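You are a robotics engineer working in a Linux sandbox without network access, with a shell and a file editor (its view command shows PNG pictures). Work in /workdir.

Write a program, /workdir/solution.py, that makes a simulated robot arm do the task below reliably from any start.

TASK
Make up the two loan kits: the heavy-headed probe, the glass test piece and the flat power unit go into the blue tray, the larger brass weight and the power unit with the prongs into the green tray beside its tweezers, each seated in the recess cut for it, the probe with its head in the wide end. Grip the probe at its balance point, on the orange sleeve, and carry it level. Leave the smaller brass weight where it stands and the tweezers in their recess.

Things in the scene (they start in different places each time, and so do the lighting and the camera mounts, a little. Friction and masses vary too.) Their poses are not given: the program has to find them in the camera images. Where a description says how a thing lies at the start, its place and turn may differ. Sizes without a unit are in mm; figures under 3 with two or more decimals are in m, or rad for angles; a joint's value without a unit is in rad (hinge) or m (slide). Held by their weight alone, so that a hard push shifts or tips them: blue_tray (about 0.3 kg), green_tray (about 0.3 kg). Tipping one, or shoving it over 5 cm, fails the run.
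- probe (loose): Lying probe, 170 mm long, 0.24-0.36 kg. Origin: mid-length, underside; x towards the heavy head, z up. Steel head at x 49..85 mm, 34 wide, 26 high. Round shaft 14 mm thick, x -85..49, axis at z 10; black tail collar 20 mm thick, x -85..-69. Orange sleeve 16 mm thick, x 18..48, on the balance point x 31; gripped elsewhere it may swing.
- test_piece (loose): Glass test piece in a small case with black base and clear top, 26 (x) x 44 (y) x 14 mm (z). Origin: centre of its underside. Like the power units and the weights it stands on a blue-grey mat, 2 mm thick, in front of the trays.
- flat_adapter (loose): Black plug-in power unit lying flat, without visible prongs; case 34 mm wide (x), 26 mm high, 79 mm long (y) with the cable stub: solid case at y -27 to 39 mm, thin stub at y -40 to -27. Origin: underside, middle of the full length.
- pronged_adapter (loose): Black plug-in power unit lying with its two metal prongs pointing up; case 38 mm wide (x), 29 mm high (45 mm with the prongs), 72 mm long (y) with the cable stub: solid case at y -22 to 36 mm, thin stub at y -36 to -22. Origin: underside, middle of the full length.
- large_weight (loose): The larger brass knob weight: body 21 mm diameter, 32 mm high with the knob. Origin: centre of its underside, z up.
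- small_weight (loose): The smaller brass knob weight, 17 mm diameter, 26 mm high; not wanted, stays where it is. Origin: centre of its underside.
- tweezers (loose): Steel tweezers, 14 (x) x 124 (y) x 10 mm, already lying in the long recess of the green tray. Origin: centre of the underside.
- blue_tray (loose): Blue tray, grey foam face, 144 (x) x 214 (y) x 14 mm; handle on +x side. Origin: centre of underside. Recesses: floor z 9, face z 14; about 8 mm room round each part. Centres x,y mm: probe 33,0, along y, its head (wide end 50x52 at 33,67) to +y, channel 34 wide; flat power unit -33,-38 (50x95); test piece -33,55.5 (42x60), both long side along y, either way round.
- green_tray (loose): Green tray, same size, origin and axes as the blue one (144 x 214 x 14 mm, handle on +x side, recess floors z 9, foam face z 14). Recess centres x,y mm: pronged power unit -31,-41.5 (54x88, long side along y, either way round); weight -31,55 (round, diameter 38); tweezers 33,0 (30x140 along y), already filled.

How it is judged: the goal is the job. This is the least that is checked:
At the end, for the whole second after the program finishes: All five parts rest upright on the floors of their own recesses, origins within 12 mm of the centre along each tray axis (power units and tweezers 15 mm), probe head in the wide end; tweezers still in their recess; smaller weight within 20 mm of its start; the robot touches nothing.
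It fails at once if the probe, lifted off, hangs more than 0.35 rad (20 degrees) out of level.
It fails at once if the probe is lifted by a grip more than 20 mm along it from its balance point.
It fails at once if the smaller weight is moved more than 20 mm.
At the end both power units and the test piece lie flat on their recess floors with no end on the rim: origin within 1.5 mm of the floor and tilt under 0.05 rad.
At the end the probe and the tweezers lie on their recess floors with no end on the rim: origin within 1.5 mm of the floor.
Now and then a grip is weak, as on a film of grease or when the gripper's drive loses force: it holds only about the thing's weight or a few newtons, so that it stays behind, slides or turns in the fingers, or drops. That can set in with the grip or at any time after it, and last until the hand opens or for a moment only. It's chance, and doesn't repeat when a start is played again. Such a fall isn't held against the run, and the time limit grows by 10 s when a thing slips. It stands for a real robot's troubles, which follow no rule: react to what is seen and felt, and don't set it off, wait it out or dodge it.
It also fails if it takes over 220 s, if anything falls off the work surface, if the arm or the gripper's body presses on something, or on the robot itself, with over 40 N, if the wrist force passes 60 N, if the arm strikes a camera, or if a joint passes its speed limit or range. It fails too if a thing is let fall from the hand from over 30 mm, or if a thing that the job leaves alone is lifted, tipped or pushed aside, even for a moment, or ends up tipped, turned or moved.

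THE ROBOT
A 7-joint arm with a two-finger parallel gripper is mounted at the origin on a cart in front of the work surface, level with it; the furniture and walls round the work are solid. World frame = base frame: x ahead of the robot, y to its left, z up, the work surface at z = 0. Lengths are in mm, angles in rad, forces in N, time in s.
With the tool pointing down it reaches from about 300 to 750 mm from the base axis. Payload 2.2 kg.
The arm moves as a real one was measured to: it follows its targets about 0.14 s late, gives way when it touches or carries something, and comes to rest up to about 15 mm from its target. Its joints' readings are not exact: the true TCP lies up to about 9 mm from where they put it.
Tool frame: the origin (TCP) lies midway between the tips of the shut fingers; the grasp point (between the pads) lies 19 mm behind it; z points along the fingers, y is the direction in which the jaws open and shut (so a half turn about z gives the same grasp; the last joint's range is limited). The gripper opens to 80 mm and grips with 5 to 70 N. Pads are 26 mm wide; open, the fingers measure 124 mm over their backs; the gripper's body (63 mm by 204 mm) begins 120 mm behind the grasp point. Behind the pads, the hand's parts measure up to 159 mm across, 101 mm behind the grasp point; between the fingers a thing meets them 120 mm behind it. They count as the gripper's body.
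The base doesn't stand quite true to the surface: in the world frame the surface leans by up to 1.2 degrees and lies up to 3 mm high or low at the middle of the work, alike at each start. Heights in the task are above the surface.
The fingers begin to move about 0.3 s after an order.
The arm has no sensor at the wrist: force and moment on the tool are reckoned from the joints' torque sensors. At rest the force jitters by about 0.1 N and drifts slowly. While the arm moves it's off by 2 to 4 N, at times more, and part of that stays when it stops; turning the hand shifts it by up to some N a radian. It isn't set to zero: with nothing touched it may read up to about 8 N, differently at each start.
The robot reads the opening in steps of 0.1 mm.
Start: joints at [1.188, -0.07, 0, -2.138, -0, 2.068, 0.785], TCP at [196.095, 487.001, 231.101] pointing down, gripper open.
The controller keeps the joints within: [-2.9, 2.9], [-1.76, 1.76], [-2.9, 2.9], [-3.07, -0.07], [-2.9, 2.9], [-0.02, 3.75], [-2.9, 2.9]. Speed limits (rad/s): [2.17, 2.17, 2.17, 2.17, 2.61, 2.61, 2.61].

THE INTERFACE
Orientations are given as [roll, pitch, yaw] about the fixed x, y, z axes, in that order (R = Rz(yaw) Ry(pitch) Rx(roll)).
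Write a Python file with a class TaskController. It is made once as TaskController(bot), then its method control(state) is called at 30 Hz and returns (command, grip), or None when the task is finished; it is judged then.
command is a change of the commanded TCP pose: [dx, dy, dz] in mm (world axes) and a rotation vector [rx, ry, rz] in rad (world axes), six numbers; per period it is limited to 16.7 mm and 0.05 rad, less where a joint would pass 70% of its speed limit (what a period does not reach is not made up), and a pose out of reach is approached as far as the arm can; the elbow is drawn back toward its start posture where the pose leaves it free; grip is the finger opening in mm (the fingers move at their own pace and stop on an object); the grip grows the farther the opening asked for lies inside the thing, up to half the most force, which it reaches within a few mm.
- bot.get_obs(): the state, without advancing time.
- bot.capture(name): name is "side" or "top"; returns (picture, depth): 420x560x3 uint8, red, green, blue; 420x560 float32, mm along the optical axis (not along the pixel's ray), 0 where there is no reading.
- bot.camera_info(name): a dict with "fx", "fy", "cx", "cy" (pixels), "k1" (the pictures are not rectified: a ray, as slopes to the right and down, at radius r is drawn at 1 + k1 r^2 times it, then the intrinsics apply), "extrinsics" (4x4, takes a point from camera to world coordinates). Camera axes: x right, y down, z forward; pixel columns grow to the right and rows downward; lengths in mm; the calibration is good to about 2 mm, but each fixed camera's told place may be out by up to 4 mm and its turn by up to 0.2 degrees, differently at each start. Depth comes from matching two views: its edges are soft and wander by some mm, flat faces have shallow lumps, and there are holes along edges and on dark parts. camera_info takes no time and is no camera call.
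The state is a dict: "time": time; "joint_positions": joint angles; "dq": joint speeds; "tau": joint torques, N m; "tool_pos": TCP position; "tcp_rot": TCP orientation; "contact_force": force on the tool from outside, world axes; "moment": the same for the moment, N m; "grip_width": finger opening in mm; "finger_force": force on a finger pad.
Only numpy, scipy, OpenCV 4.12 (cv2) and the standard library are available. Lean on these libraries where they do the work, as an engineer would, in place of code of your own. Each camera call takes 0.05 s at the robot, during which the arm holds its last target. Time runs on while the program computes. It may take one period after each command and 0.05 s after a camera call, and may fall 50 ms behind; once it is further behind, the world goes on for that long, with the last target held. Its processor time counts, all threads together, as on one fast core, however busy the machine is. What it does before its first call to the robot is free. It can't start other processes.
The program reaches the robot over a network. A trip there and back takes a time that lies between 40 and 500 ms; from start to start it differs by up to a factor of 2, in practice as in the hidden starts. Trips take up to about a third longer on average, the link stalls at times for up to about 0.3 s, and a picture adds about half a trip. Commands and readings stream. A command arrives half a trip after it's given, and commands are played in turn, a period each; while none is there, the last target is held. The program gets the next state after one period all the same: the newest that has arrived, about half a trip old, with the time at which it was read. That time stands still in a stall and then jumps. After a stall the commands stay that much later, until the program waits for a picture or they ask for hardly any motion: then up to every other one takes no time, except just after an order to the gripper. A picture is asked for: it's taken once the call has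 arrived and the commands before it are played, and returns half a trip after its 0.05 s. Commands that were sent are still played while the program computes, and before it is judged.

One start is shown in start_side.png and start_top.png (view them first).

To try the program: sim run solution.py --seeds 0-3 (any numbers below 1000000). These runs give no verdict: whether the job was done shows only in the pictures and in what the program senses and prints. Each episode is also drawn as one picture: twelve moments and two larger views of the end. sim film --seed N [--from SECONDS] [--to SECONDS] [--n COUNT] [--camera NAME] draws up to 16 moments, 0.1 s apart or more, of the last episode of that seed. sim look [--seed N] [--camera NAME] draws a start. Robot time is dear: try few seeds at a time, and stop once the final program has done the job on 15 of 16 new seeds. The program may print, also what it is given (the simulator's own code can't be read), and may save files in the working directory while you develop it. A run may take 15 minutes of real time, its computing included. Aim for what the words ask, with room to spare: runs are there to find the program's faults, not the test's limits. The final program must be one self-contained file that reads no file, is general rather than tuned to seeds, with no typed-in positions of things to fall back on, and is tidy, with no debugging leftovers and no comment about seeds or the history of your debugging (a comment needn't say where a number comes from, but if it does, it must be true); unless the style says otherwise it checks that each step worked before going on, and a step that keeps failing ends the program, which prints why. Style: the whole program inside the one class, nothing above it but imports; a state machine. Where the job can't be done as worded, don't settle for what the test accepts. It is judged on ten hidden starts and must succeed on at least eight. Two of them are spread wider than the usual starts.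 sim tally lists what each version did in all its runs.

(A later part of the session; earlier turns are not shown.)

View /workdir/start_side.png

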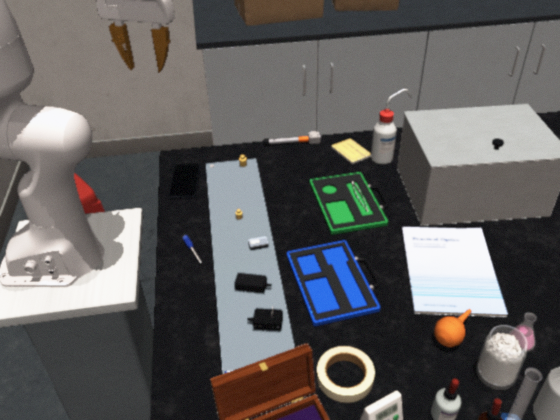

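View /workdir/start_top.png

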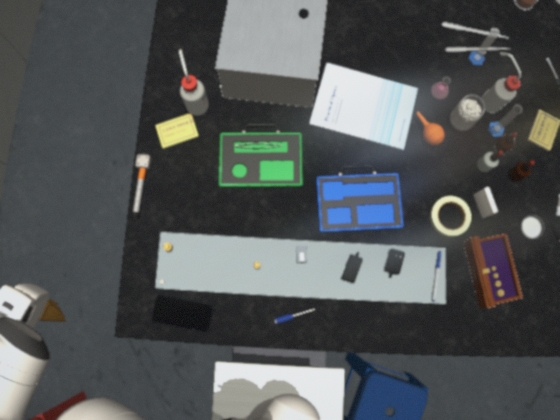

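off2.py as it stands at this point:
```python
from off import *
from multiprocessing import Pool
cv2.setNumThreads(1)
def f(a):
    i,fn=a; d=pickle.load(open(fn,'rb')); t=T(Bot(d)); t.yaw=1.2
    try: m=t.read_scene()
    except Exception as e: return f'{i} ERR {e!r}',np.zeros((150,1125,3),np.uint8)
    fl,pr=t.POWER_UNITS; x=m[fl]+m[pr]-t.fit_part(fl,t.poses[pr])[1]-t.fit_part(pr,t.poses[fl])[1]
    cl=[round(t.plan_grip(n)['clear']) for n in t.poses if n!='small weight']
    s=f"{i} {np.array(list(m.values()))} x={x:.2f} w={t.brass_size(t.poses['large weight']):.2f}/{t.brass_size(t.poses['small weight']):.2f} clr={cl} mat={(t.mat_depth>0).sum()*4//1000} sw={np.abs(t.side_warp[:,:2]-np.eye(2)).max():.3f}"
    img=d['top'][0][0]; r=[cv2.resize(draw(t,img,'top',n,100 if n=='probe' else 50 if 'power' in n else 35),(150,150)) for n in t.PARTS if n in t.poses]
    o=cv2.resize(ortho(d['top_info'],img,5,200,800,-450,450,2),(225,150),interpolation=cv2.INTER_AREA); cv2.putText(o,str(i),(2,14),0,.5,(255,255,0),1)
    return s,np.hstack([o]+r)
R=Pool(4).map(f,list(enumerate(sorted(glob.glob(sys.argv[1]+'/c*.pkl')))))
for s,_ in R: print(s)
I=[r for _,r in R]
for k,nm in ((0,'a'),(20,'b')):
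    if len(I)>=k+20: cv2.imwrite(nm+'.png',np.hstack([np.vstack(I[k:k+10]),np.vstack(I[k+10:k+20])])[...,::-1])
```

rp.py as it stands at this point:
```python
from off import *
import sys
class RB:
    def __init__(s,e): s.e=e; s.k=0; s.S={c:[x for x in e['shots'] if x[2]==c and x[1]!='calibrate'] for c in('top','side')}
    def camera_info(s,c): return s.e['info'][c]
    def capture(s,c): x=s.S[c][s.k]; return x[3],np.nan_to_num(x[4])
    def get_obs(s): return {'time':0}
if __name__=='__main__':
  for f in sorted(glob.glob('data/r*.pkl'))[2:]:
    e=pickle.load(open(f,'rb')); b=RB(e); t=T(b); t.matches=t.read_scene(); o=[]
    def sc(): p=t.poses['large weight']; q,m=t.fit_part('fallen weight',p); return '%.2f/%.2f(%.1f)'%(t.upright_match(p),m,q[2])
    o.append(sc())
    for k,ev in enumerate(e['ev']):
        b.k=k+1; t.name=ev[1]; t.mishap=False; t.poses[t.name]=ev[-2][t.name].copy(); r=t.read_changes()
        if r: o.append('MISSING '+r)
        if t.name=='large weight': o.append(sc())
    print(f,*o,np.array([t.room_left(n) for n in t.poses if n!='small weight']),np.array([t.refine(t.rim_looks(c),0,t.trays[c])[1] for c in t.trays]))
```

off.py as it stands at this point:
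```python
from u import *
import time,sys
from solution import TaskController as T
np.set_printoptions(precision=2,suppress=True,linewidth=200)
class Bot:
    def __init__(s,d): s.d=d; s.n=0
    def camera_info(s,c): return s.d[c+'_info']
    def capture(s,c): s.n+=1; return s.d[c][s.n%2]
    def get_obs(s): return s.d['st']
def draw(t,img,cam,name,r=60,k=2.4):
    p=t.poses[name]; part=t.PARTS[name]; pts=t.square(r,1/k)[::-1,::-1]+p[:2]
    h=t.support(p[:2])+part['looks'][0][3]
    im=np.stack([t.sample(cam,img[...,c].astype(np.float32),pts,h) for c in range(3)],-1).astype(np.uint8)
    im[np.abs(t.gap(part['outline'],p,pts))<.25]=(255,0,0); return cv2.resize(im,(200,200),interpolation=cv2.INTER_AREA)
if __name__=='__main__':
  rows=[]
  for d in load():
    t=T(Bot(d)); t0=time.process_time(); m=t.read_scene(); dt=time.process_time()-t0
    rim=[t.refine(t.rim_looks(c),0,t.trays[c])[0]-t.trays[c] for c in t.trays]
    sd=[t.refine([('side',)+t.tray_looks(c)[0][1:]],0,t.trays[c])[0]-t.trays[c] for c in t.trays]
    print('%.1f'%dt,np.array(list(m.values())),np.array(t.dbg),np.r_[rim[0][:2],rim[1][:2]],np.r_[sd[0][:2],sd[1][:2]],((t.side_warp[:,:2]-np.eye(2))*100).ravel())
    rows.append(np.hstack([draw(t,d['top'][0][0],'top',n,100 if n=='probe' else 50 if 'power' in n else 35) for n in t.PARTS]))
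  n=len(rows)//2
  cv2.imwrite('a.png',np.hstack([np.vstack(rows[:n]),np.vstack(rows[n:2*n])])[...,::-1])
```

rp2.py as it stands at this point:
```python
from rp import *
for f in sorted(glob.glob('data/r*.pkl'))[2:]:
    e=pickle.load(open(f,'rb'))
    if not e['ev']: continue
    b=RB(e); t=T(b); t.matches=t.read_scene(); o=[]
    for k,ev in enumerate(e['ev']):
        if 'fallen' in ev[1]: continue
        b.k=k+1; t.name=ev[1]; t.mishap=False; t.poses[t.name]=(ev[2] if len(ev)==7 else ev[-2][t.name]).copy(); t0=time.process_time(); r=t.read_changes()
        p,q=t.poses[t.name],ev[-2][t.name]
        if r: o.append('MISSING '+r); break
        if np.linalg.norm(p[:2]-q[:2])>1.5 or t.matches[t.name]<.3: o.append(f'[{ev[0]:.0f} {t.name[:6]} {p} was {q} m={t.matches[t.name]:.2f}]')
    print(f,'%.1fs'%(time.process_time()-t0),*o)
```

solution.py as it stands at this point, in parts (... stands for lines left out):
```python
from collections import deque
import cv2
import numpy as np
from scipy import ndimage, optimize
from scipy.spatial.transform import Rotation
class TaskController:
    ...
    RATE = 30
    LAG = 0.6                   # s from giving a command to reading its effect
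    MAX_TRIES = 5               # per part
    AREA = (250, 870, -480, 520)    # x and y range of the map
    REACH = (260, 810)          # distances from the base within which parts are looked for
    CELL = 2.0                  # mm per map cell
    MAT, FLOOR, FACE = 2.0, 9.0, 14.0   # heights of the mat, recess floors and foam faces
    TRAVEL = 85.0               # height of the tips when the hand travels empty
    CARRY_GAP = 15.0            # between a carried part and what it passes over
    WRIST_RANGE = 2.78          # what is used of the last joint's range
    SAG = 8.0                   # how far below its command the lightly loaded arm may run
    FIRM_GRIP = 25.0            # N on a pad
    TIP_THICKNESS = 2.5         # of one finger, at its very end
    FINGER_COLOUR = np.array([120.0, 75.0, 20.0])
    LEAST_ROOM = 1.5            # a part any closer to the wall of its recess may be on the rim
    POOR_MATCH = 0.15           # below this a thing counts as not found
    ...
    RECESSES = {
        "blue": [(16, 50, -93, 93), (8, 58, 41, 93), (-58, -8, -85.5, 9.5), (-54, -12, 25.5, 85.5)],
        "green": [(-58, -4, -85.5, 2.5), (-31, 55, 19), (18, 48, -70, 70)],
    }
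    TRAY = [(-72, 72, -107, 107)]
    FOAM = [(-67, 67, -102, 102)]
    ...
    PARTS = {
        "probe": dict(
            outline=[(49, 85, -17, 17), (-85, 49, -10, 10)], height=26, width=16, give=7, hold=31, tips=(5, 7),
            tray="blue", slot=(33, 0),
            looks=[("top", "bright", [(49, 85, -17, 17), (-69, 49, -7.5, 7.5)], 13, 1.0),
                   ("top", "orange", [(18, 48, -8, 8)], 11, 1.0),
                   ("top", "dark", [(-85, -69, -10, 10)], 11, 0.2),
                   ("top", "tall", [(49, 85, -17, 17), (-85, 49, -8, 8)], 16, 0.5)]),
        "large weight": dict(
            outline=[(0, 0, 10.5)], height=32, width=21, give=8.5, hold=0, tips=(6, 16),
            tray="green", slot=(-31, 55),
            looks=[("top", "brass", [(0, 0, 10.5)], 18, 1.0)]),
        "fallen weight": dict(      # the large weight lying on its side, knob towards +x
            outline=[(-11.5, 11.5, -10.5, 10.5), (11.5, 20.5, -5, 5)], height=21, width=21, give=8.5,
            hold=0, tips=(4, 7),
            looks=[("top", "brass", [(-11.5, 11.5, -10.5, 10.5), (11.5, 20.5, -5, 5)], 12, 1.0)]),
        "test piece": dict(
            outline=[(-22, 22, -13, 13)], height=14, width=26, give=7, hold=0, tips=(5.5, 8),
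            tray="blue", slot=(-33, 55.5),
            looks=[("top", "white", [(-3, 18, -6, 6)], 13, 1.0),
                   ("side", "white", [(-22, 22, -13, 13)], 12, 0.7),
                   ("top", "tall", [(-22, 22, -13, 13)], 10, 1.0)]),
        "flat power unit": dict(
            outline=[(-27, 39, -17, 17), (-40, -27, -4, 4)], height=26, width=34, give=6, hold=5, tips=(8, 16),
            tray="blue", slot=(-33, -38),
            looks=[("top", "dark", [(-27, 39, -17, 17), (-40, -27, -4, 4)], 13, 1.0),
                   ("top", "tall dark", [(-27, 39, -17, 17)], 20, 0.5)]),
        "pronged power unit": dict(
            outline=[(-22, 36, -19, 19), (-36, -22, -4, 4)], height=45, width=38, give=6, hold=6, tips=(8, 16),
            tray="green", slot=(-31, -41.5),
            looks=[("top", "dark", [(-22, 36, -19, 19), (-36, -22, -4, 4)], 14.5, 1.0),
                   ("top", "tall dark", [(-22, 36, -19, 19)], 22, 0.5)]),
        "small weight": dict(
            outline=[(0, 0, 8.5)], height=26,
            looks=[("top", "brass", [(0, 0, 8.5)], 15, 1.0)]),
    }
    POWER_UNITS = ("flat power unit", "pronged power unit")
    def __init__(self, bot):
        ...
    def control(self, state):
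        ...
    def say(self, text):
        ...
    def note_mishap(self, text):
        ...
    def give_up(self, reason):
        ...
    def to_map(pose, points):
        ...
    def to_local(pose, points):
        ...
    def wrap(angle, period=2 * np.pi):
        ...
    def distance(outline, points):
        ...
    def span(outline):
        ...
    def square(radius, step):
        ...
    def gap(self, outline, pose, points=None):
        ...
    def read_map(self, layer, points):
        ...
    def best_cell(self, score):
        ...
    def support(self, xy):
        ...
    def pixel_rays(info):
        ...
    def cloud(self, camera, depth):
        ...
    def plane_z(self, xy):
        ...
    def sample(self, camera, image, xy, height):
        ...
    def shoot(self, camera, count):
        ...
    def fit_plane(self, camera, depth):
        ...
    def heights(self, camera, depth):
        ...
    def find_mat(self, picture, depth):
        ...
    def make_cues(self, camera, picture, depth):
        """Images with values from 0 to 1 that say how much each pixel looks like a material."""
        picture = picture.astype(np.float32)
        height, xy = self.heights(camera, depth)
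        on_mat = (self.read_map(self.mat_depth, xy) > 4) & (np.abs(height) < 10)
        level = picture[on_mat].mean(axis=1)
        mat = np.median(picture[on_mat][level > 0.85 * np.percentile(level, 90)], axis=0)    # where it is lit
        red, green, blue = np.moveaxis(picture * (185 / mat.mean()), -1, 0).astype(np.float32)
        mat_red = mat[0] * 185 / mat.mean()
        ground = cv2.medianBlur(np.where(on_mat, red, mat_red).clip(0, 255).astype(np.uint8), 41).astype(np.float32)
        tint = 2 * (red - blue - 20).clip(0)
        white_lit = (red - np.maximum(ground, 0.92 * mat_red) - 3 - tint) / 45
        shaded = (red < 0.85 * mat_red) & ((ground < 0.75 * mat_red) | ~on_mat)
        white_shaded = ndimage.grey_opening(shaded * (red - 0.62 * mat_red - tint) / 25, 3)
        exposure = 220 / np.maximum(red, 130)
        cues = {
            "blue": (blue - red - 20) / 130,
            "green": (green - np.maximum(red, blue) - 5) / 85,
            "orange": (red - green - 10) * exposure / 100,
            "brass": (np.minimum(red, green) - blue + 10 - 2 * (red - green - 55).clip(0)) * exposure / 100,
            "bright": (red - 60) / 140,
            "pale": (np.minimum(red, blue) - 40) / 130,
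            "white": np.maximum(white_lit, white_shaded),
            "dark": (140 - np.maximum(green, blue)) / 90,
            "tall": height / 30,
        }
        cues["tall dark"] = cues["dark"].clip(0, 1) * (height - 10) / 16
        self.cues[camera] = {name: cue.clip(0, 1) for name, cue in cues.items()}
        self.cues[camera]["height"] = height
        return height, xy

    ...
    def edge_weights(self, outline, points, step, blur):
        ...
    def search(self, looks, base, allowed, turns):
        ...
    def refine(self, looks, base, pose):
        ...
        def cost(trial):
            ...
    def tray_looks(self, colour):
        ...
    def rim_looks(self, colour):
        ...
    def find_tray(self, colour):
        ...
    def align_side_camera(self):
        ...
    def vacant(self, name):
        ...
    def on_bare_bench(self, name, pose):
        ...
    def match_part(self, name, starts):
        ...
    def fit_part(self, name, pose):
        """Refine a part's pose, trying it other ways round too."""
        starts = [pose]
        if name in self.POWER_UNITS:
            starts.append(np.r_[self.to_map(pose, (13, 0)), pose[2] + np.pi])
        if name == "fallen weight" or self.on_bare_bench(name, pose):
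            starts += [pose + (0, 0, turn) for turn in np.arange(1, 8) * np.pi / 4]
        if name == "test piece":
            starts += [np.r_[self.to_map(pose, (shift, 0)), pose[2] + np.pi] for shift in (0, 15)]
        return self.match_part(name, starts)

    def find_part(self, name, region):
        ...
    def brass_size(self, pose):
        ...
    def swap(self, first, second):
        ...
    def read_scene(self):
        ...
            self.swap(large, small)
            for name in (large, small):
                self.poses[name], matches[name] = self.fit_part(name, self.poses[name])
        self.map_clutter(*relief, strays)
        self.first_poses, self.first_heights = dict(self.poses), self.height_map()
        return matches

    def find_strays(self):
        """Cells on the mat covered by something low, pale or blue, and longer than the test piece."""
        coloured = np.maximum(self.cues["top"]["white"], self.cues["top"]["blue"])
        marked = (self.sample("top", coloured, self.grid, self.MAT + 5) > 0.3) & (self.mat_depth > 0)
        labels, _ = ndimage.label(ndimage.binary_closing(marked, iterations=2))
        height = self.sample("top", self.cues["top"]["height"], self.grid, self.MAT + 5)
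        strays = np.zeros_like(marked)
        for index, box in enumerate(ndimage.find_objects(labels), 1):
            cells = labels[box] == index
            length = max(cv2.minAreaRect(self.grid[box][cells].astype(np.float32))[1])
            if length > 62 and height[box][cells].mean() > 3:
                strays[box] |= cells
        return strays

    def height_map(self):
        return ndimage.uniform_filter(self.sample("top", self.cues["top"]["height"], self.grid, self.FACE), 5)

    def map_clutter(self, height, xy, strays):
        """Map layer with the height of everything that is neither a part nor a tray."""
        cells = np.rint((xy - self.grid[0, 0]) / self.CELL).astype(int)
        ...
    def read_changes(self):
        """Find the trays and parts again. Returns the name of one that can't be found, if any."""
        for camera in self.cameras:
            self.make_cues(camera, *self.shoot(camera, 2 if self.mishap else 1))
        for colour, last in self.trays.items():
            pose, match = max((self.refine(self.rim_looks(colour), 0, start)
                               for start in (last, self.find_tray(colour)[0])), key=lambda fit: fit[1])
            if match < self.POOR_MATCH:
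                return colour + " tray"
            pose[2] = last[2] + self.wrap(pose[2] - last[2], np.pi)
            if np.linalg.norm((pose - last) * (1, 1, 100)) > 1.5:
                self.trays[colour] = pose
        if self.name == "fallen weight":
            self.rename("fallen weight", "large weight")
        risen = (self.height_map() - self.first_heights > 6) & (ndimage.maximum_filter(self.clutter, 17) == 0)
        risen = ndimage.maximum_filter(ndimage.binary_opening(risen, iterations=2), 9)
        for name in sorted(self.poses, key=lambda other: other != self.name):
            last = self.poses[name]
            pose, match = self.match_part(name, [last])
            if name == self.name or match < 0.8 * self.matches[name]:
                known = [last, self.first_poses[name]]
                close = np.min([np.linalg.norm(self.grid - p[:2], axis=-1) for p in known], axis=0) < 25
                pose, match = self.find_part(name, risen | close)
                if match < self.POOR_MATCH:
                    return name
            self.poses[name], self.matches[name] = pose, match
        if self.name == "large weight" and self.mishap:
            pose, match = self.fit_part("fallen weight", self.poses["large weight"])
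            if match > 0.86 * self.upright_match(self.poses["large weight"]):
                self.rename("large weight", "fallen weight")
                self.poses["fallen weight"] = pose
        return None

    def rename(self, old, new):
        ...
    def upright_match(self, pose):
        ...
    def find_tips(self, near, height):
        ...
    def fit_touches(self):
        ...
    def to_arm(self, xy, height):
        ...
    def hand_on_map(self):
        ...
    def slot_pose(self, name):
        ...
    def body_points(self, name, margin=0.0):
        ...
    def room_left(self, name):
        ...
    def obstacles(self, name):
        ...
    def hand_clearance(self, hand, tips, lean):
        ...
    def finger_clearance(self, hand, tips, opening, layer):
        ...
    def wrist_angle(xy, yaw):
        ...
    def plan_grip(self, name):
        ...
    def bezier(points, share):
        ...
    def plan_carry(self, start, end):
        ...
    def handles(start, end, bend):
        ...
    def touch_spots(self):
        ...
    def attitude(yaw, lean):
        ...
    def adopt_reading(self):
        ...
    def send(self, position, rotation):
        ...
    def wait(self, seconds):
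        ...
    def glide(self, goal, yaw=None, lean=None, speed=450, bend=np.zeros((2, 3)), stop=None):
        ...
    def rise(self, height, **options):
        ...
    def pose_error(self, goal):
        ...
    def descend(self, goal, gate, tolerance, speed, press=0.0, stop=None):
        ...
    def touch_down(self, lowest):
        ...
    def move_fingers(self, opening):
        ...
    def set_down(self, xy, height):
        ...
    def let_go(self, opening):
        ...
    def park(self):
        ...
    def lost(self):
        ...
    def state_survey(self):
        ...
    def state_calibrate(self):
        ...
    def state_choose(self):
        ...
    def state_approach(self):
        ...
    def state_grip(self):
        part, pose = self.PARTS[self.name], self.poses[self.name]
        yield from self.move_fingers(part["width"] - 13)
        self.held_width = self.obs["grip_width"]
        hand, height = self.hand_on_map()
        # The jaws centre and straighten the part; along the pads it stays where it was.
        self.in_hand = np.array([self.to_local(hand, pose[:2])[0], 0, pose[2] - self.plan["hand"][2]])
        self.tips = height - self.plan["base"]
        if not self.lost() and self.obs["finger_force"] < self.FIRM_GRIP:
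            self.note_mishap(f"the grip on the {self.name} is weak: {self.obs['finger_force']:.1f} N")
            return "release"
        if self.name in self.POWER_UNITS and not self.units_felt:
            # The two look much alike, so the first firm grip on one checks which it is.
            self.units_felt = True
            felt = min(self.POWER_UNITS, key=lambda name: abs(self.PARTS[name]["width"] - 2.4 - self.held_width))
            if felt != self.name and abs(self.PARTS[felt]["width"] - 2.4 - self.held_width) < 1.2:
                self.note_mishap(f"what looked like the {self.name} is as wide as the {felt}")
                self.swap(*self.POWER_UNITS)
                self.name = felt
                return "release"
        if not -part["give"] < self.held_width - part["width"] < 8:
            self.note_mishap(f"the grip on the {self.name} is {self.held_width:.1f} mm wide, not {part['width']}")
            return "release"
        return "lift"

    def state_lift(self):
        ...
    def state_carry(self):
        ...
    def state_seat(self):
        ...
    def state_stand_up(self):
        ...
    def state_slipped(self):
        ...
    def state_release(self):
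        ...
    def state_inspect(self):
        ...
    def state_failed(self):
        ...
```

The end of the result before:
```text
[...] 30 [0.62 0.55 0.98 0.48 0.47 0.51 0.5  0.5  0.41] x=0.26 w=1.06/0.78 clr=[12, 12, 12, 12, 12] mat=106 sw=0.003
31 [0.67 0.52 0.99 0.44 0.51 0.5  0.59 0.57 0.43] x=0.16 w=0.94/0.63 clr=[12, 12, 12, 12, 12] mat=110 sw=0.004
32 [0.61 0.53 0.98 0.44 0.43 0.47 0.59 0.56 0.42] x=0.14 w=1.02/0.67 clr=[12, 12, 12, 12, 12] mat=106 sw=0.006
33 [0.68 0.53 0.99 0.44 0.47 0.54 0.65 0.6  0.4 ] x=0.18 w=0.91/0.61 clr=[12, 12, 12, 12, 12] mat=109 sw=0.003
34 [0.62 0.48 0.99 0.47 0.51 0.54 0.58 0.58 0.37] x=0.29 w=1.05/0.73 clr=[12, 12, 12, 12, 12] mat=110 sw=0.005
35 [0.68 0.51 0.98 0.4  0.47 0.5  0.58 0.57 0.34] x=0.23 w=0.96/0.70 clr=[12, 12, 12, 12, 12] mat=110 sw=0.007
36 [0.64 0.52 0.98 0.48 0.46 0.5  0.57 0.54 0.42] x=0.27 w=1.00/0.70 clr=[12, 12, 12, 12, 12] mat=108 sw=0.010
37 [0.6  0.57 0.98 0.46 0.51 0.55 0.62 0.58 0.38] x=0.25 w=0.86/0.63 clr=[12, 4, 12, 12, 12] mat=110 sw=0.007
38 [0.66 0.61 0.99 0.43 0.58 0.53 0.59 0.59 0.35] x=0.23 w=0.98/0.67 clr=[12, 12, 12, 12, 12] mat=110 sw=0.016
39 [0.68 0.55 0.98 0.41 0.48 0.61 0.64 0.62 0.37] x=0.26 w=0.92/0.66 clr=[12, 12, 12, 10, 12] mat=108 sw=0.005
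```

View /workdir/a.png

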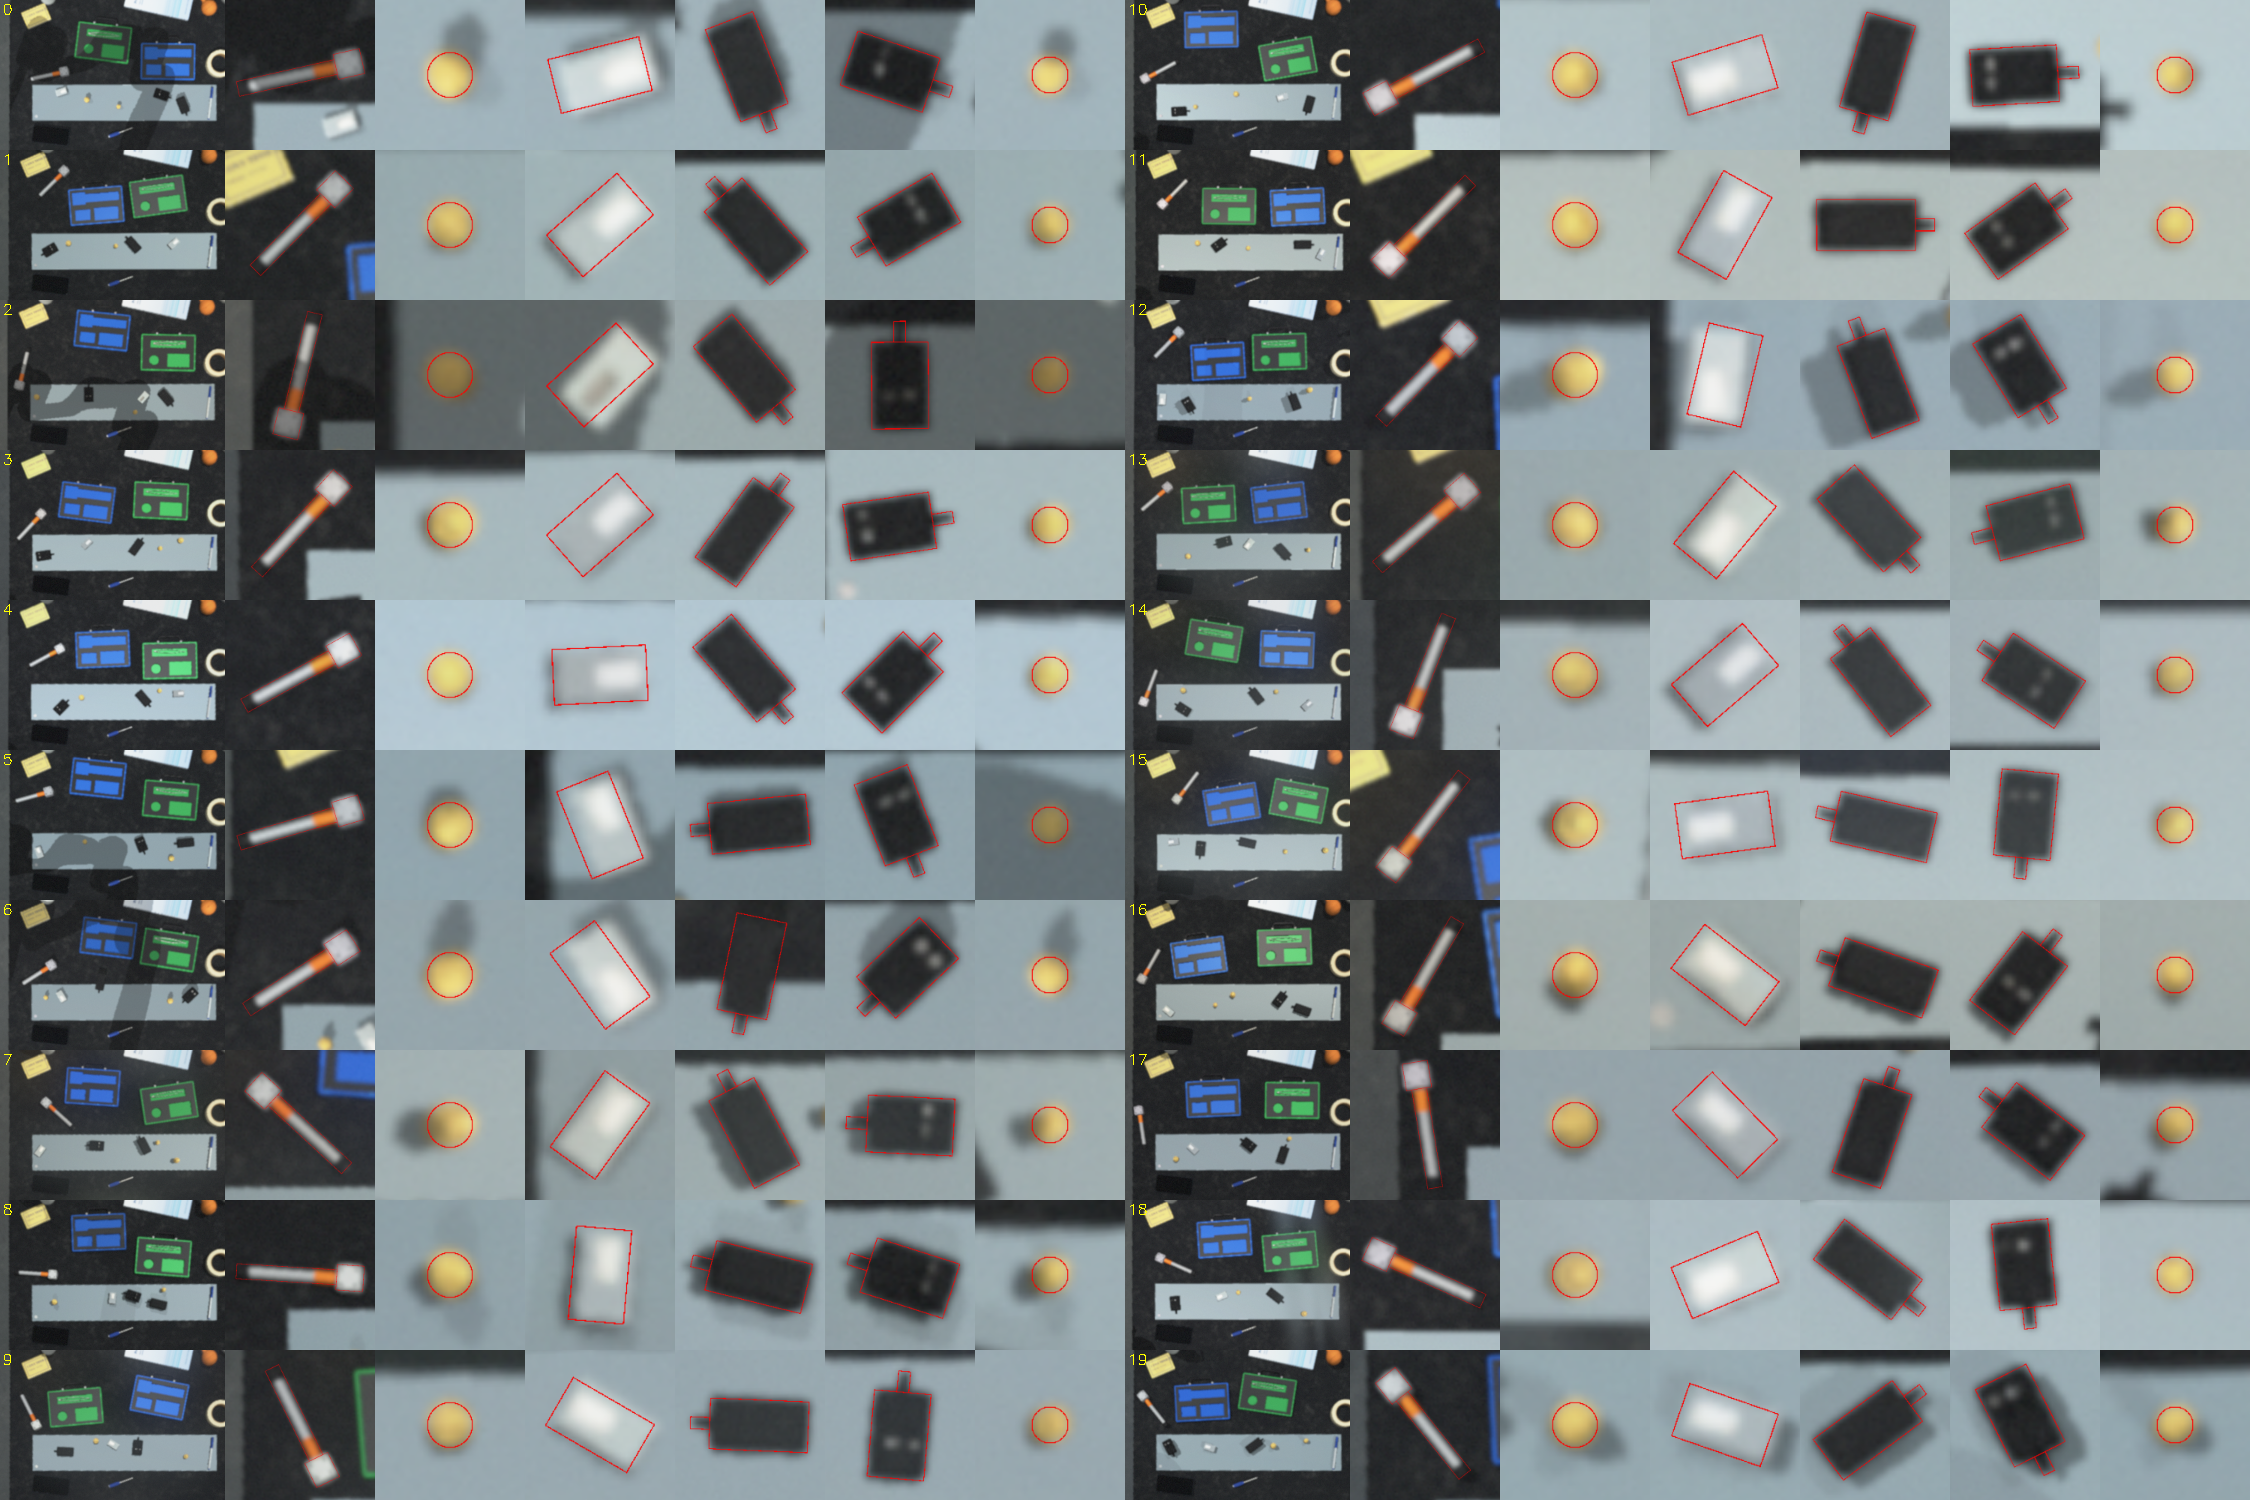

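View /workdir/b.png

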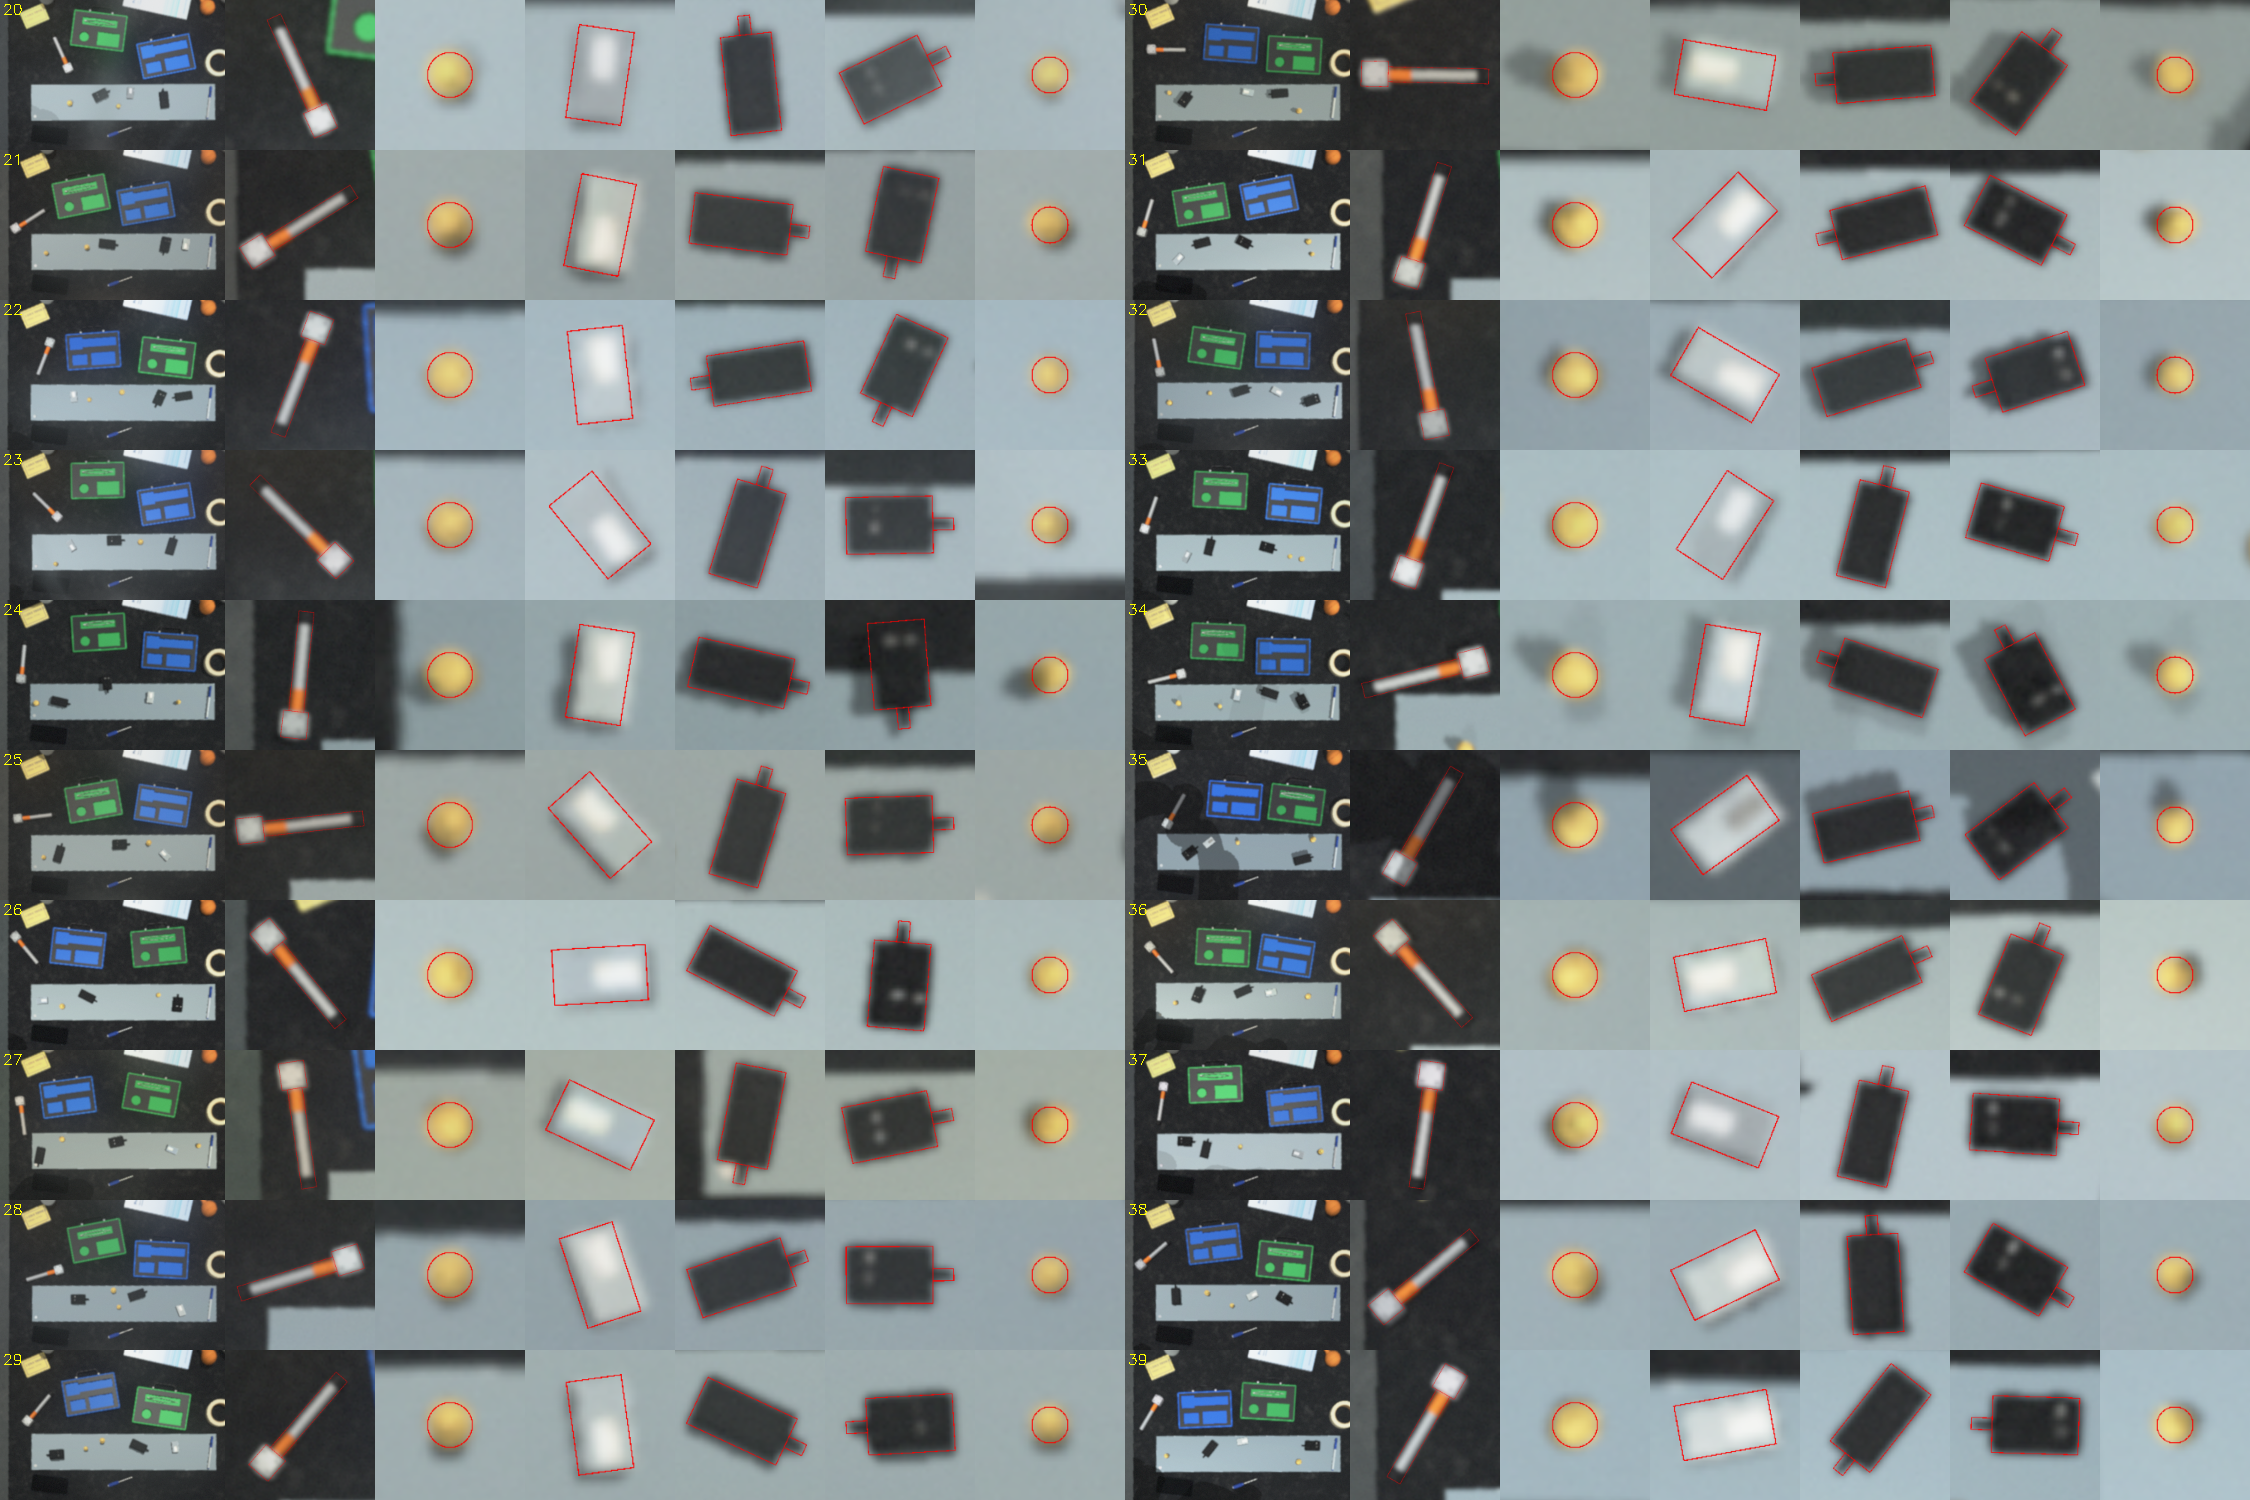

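```bash
cd /workdir; python3 - <<'E'
s=open('solution.py').read()
def rep(a,b,n=1):
    global s
    assert s.count(a)==n,(a,s.count(a)); s=s.replace(a,b)
i=s.index("        tint = 2 *"); j=s.index("        exposure =")
s=s[:i]+s[j:]
rep("exposure = 220 / np.maximum(red, 130)","exposure = 220 / np.maximum(red, 130)       # makes up for shadows")
rep('np.maximum(white_lit, white_shaded)','(red - np.maximum(ground, 0.92 * mat_red) - 3 - 2 * (red - blue - 20).clip(0)) / 45')
rep('''                   ("side", "white",''','''                   ("top", "white", [(-22, 22, -13, 13)], 13, 0.4),
                   ("side", "white",''')
rep('''            self.units_felt = True
            felt = min(self.POWER_UNITS, key=lambda name: abs(self.PARTS[name]["width"] - 2.4 - self.held_width))
            if felt != self.name and abs(self.PARTS[felt]["width"] - 2.4 - self.held_width) < 1.2:
                self.note_mishap(f"what looked like the {self.name} is as wide as the {felt}")
                self.swap(*self.POWER_UNITS)
                self.name = felt
''','''            self.units_felt = True
            other = self.POWER_UNITS[1 - self.POWER_UNITS.index(self.name)]
            if 1.2 < self.PARTS[other]["width"] - self.held_width < 3.6:
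                self.note_mishap(f"what looked like the {self.name} is as wide as the {other}")
                self.swap(self.name, other)
                self.name = other
''')
open('solution.py','w').write(s)
o=open('off2.py').read().replace("sw={","st={t.find_strays().sum()*4} sw={")
open('off2.py','w').write(o)
E
python3 off2.py data | awk '{print $1,$10,$11,$12,$(NF-1)}' | paste - - - -; python3 off2.py old | awk '{print $1,$10,$11,$12,$(NF-1)}' | paste - - - -
cat > rp3.py <<'E'
from rp import *
from multiprocessing import Pool
cv2.setNumThreads(1)
def g(f):
    e=pickle.load(open(f,'rb'))
    if not e['ev']: return ''
    b=RB(e); t=T(b); t.matches=t.read_scene(); o=[]
    for k,ev in enumerate(e['ev']):
        n='large weight' if 'weight' in ev[1] else ev[1]
        b.k=k+1; t.name=n; t.mishap=False; t.poses[n]=ev[-2][ev[1]].copy(); r=t.read_changes()
        if r: o.append('MISSING '+r); break
        p,q=t.poses[n],ev[-2][ev[1]]
        if n=='large weight': o.append('%s%.2f'%(ev[1][0],t.fit_part('fallen weight',p)[1]/t.upright_match(p)))
        elif np.linalg.norm(p[:2]-q[:2])>2: o.append(f'[{ev[0]:.0f} {n[:6]} {p[:2]-q[:2]}]')
    return f[6:14]+' '+' '.join(o)
print('\n'.join(x for x in Pool(4).map(g,sorted(glob.glob('data/r*.pkl'))[2:]) if x))
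E
python3 rp3.py; awk 'length>120' solution.py
```

```text
0 0.37] x=0.22 w=1.01/0.68 st=1084	1 0.41] x=0.16 w=0.98/0.65 st=648	2 0.35] x=0.17 w=1.12/0.76 st=1040	3 0.4 ] x=0.22 st=360
4 0.36] x=0.16 w=0.91/0.59 st=0	5 0.37] x=0.16 w=0.96/0.71 st=1120	6 0.35] x=0.10 w=1.01/0.70 st=1256	7 0.37] x=0.08 w=0.98/0.67 st=880
8 0.39] x=0.20 w=1.00/0.63 st=1112	9 0.4 ] x=0.15 st=880	10 0.4 ] x=0.17 st=436	11 0.43] x=0.24 w=1.00/0.70 st=0
12 0.35] x=0.12 w=0.97/0.68 st=1224	13 0.39] x=0.11 w=1.03/0.65 st=824	14 0.39] x=0.14 w=0.98/0.63 st=0	15 0.38] x=0.15 w=0.89/0.62 st=0
16 0.38] x=0.05 w=1.04/0.73 st=516	17 0.39] x=0.27 w=0.97/0.63 st=560	18 0.39] x=0.23 w=0.92/0.65 st=0	19 0.38] x=0.19 w=1.01/0.64 st=1052
20 0.35] x=0.16 w=0.99/0.66 st=0	21 0.41] x=0.10 w=1.08/0.70 st=520	22 0.36] x=0.21 w=0.96/0.67 st=964	23 0.39] x=0.19 w=0.92/0.62 st=472
24 0.39] x=0.10 w=1.14/0.66 st=716	25 0.42] x=0.21 w=1.00/0.71 st=480	26 0.45] x=0.29 w=1.00/0.66 st=368	27 0.43] x=0.20 w=1.05/0.67 st=608
28 0.38] x=0.19 w=1.02/0.69 st=976	29 0.43] x=0.13 w=1.03/0.70 st=476	30 0.4 ] x=0.26 st=1020	31 0.4 ] x=0.16 st=644
32 0.41] x=0.14 w=1.02/0.67 st=1780	33 0.36] x=0.18 w=0.91/0.61 st=256	34 0.37] x=0.29 w=1.05/0.73 st=1124	35 0.38] x=0.23 w=0.96/0.70 st=1164
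36 0.4 ] x=0.27 st=540	37 0.34] x=0.25 w=0.86/0.63 st=0	38 0.37] x=0.23 w=0.98/0.67 st=660	39 0.39] x=0.26 w=0.92/0.66 st=992
0 0.41] x=0.23 w=0.99/0.72 st=928	1 0.37] x=0.23 w=0.95/0.66 st=900	2 0.4 ] x=0.21 st=432	3 0.28] x=0.21 w=1.03/0.65 st=900
4 0.33] x=0.22 w=0.92/0.59 st=0	5 0.26] x=0.19 w=0.91/0.66 st=0	6 0.24] x=0.21 w=0.96/0.69 st=0	7 0.35] x=0.15 w=0.91/0.60 st=0
8 0.39] x=0.30 w=0.88/0.62 st=0	9 0.43] x=0.28 w=0.93/0.65 st=0	10 0.45] x=0.30 w=0.90/0.62 st=276	11 0.36] x=0.14 w=0.96/0.64 st=1256
12 0.37] x=0.25 w=1.00/0.65 st=1064	13 0.43] x=0.17 w=0.95/0.62 st=500	14 0.38] x=0.23 w=0.96/0.68 st=732	15 0.29] x=0.18 w=0.92/0.62 st=0
16 0.4 ] x=0.11 st=0	17 0.44] x=0.25 w=1.07/0.74 st=488		
18980143 l0.84
18980292 l0.78 [75 test p [ 0.08 -2.08]]
18981495 l0.70 l0.68 l0.67 l0.68
19325434 l1.01 l1.00 l1.00 l1.02
19326802 l0.62 l0.81
19327287 l0.75
19327332 l0.80
19511310 l0.71
19517946 l0.73
20095223 f1.18 l0.67 l0.75
20095238 l0.82 l0.79
20883904 l0.83 [110 test p [1.51 2.9 ]] [128 flat p [-5.    3.11]] [138 flat p [-3.9   2.09]] [149 flat p [  0.52 -11.78]]
20884176 l0.77
20885187 l0.77 [168 pronge [-13.41  -0.09]]
20885533 l0.75 [99 test p [-10.56  -8.88]]
21727527 f1.11 l0.68 l0.79
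21727537 f1.05 f1.05 f1.06 f1.07 f1.10 f1.11
21727541 f1.22 l0.59 l0.73 [173 pronge [ -0.53 -14.15]] [202 pronge [ -0.39 -14.45]]
```

```bash
cd /workdir; sed -i 's/match > 0.86 \* self.upright_match/match > 0.92 * self.upright_match/' solution.py; python3 - <<'E'
s=open('solution.py').read()
i=s.index("    def find_strays"); j=s.index("    def height_map")
s=s[:i]+'''    def find_strays(self):
        """Cells on the mat covered by something pale or blue that is longer than the test piece."""
        white, blue = (self.sample("top", self.cues["top"][cue], self.grid, self.MAT + 5) for cue in ("white", "blue"))
        marked = ((white > 0.15) | (blue > 0.15)) & (self.mat_depth > 4)
        labels, _ = ndimage.label(ndimage.binary_closing(ndimage.binary_opening(marked), iterations=4))
        strays = np.zeros_like(marked)
        for index, box in enumerate(ndimage.find_objects(labels), 1):
            cells = labels[box] == index
            width, length = sorted(cv2.minAreaRect(self.grid[box][cells].astype(np.float32))[1])
            if length > 62 and width < 22:
                strays[box] |= cells
        return strays

'''+s[j:]
open('solution.py','w').write(s)
E
cat > off3.py <<'E'
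from off import *
from multiprocessing import Pool
cv2.setNumThreads(1)
def f(fn):
    d=pickle.load(open(fn,'rb')); t=T(Bot(d)); m=t.read_scene(); st=t.find_strays(); g=t.grid[st]
    from scipy import ndimage as N
    reg=(t.mat_depth>-20)&(np.linalg.norm(t.grid-t.poses['test piece'][:2],axis=-1)>35)
    a=t.find_part('test piece',reg&~N.binary_dilation(st,iterations=5))[1]; b=t.find_part('test piece',reg)[1]
    return '%.2f/%.2f/%.2f %s'%(m['test piece'],a,b,'x%d-%d y%d..%d'%(g[:,0].min(),g[:,0].max(),g[:,1].min(),g[:,1].max()) if len(g) else 'NONE')
print('\n'.join(Pool(4).map(f,sorted(glob.glob('*/c*.pkl')))))
E
python3 off3.py | paste - - -
```

```text
0.37/0.13/0.18 x322-450 y-400..-376	0.41/0.11/0.15 x334-456 y-398..-376	0.35/0.19/0.19 x330-454 y-392..-370
0.40/0.10/0.10 x330-452 y-400..-380	0.36/0.13/0.13 NONE	0.37/0.14/0.19 x328-458 y-400..-376
0.35/0.17/0.21 x324-454 y-398..-374	0.37/0.18/0.18 NONE	0.39/0.17/0.17 NONE
0.40/0.16/0.16 x328-450 y-398..-378	0.40/0.09/0.12 x324-454 y-396..238	0.43/0.15/0.15 NONE
0.35/0.15/0.20 x324-454 y-400..-376	0.39/0.18/0.18 NONE	0.39/0.12/0.12 NONE
0.38/0.12/0.12 NONE	0.38/0.12/0.12 NONE	0.39/0.16/0.16 x332-456 y-394..-374
0.39/0.11/0.11 NONE	0.38/0.13/0.16 x322-454 y-398..-374	0.35/0.10/0.10 NONE
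0.41/0.17/0.17 x334-410 y-394..-378	0.36/0.13/0.15 x326-450 y-394..-374	0.39/0.11/0.11 x334-456 y-396..-378
0.39/0.11/0.18 x332-456 y-392..-370	0.42/0.08/0.13 x328-406 y-388..-374	0.45/0.11/0.11 x332-406 y-390..-376
0.43/0.15/0.15 x336-458 y-398..-380	0.38/0.16/0.16 x324-448 y-400..-378	0.43/0.14/0.14 x332-454 y-398..-380
0.40/0.16/0.21 x328-452 y-394..-372	0.40/0.13/0.13 NONE	0.41/0.18/0.18 NONE
0.36/0.16/0.16 x328-400 y-390..-376	0.37/0.18/0.20 x330-454 y-394..-372	0.38/0.17/0.21 x324-454 y-402..-378
0.40/0.10/0.16 x332-458 y-396..320	0.34/0.12/0.12 NONE	0.37/0.14/0.17 x328-452 y-394..-372
0.39/0.18/0.18 x318-448 y-396..-372	0.41/0.18/0.19 x328-450 y-390..-372	0.37/0.16/0.16 x334-456 y-398..-376
0.40/0.11/0.11 x334-454 y-402..-382	0.28/0.12/0.15 x336-458 y-396..-374	0.33/0.12/0.12 NONE
0.26/0.11/0.11 NONE	0.24/0.10/0.10 NONE	0.35/0.15/0.15 NONE
0.39/0.10/0.10 NONE	0.43/0.11/0.11 x346-410 y-390..-378	0.45/0.14/0.14 x332-404 y-390..-376
0.36/0.17/0.21 x324-450 y-398..-372	0.37/0.18/0.18 NONE	0.43/0.13/0.12 x332-456 y-396..-376
0.38/0.14/0.20 x328-454 y-394..-372	0.29/0.10/0.10 NONE	0.40/0.16/0.16 NONE
0.44/0.13/0.13 x328-404 y-390..-376
```

```bash
cd /workdir; python3 - <<'E'
s=open('solution.py').read()
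i=s.index("    def find_strays"); j=s.index("    def height_map")
s=s[:i]+'''    def find_pens(self):
        """Cells on the mat that a pen may cover: a white barrel hardly shows, so it is the line of a blue cap."""
        blue = self.sample("top", self.cues["top"]["blue"], self.grid, self.MAT + 5)
        labels, count = ndimage.label((blue > 0.25) & (self.mat_depth > 4))
        pens = np.zeros(blue.shape, bool)
        for index in range(1, count + 1):
            cap = self.grid[labels == index].astype(np.float32)
            if len(cap) > 30 and min(cv2.minAreaRect(cap)[1]) < 18:
                dx, dy, x, y = cv2.fitLine(cap, cv2.DIST_L2, 0, 0.01, 0.01).ravel()
                pens |= self.gap([(-120, 120, -6, 6)], np.array([x, y, np.arctan2(dy, dx)])) < 0
        return pens & (self.mat_depth > 0)

'''+s[j:]
s=s.replace("find_strays","find_pens").replace("strays","pens")
open('solution.py','w').write(s)
E
sed -i 's/find_strays/find_pens/' off3.py off2.py; python3 off3.py | paste - - -; awk 'length>120' solution.py
```

```text
0.37/0.13/0.18 x316-462 y-402..-372	0.41/0.11/0.15 x322-470 y-400..-370	0.35/0.19/0.19 x318-464 y-394..-366
0.40/0.10/0.10 x316-462 y-402..-374	0.36/0.13/0.13 x320-464 y-396..-368	0.37/0.14/0.19 x322-468 y-402..-372
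0.35/0.17/0.21 x318-464 y-400..-374	0.37/0.20/0.18 x318-464 y-400..-374	0.39/0.16/0.17 x316-464 y-402..-376
0.40/0.16/0.16 x316-460 y-400..-374	0.40/0.09/0.12 x318-464 y-400..-370	0.43/0.15/0.15 x316-464 y-406..-378
0.35/0.15/0.20 x318-464 y-402..-372	0.39/0.13/0.18 x320-466 y-402..-374	0.39/0.12/0.12 x318-464 y-398..-374
0.38/0.12/0.12 x318-462 y-400..-374	0.38/0.07/0.12 x316-464 y-396..-368	0.39/0.16/0.16 x318-466 y-396..-368
0.39/0.11/0.11 NONE	0.38/0.13/0.16 x316-464 y-400..-370	0.35/0.10/0.10 x320-464 y-396..-368
0.41/0.17/0.17 x320-466 y-400..-372	0.36/0.13/0.15 x316-462 y-396..-370	0.39/0.11/0.11 x320-468 y-400..-374
0.39/0.11/0.18 x320-466 y-394..-366	0.42/0.08/0.13 x318-460 y-396..-368	0.45/0.11/0.11 x318-466 y-398..-370
0.43/0.13/0.15 x324-470 y-402..-374	0.38/0.16/0.16 x312-458 y-402..-372	0.43/0.14/0.14 x318-466 y-402..-374
0.40/0.16/0.21 x318-462 y-396..-372	0.40/0.24/0.13 x318-466 y-398..-368	0.41/0.14/0.18 x324-468 y-402..-372
0.36/0.16/0.16 x314-462 y-398..-370	0.37/0.18/0.20 x316-464 y-394..-370	0.38/0.17/0.21 x318-464 y-404..-374
0.40/0.10/0.16 x326-470 y-398..-374	0.34/0.12/0.12 x320-468 y-402..-374	0.37/0.14/0.17 x314-462 y-396..-368
0.39/0.18/0.18 x312-458 y-398..-370	0.41/0.17/0.19 x316-462 y-394..-366	0.37/0.16/0.16 x320-468 y-400..-370
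0.40/0.11/0.11 x318-466 y-404..-376	0.28/0.12/0.15 x322-468 y-398..-370	0.33/0.12/0.12 x314-460 y-398..-370
0.26/0.11/0.11 x320-464 y-398..-368	0.24/0.10/0.10 x318-464 y-400..-370	0.35/0.15/0.15 x320-466 y-402..-374
0.39/0.10/0.10 x322-466 y-398..-370	0.43/0.11/0.11 x324-470 y-398..-370	0.45/0.14/0.14 x320-466 y-398..-370
0.36/0.17/0.21 x312-460 y-398..-372	0.37/0.12/0.18 x318-464 y-396..-368	0.43/0.13/0.12 x320-466 y-398..-370
0.38/0.14/0.20 x316-464 y-396..-368	0.29/0.10/0.10 x318-464 y-396..-372	0.40/0.16/0.16 x316-464 y-402..-376
0.44/0.13/0.13 x316-462 y-398..-370
```

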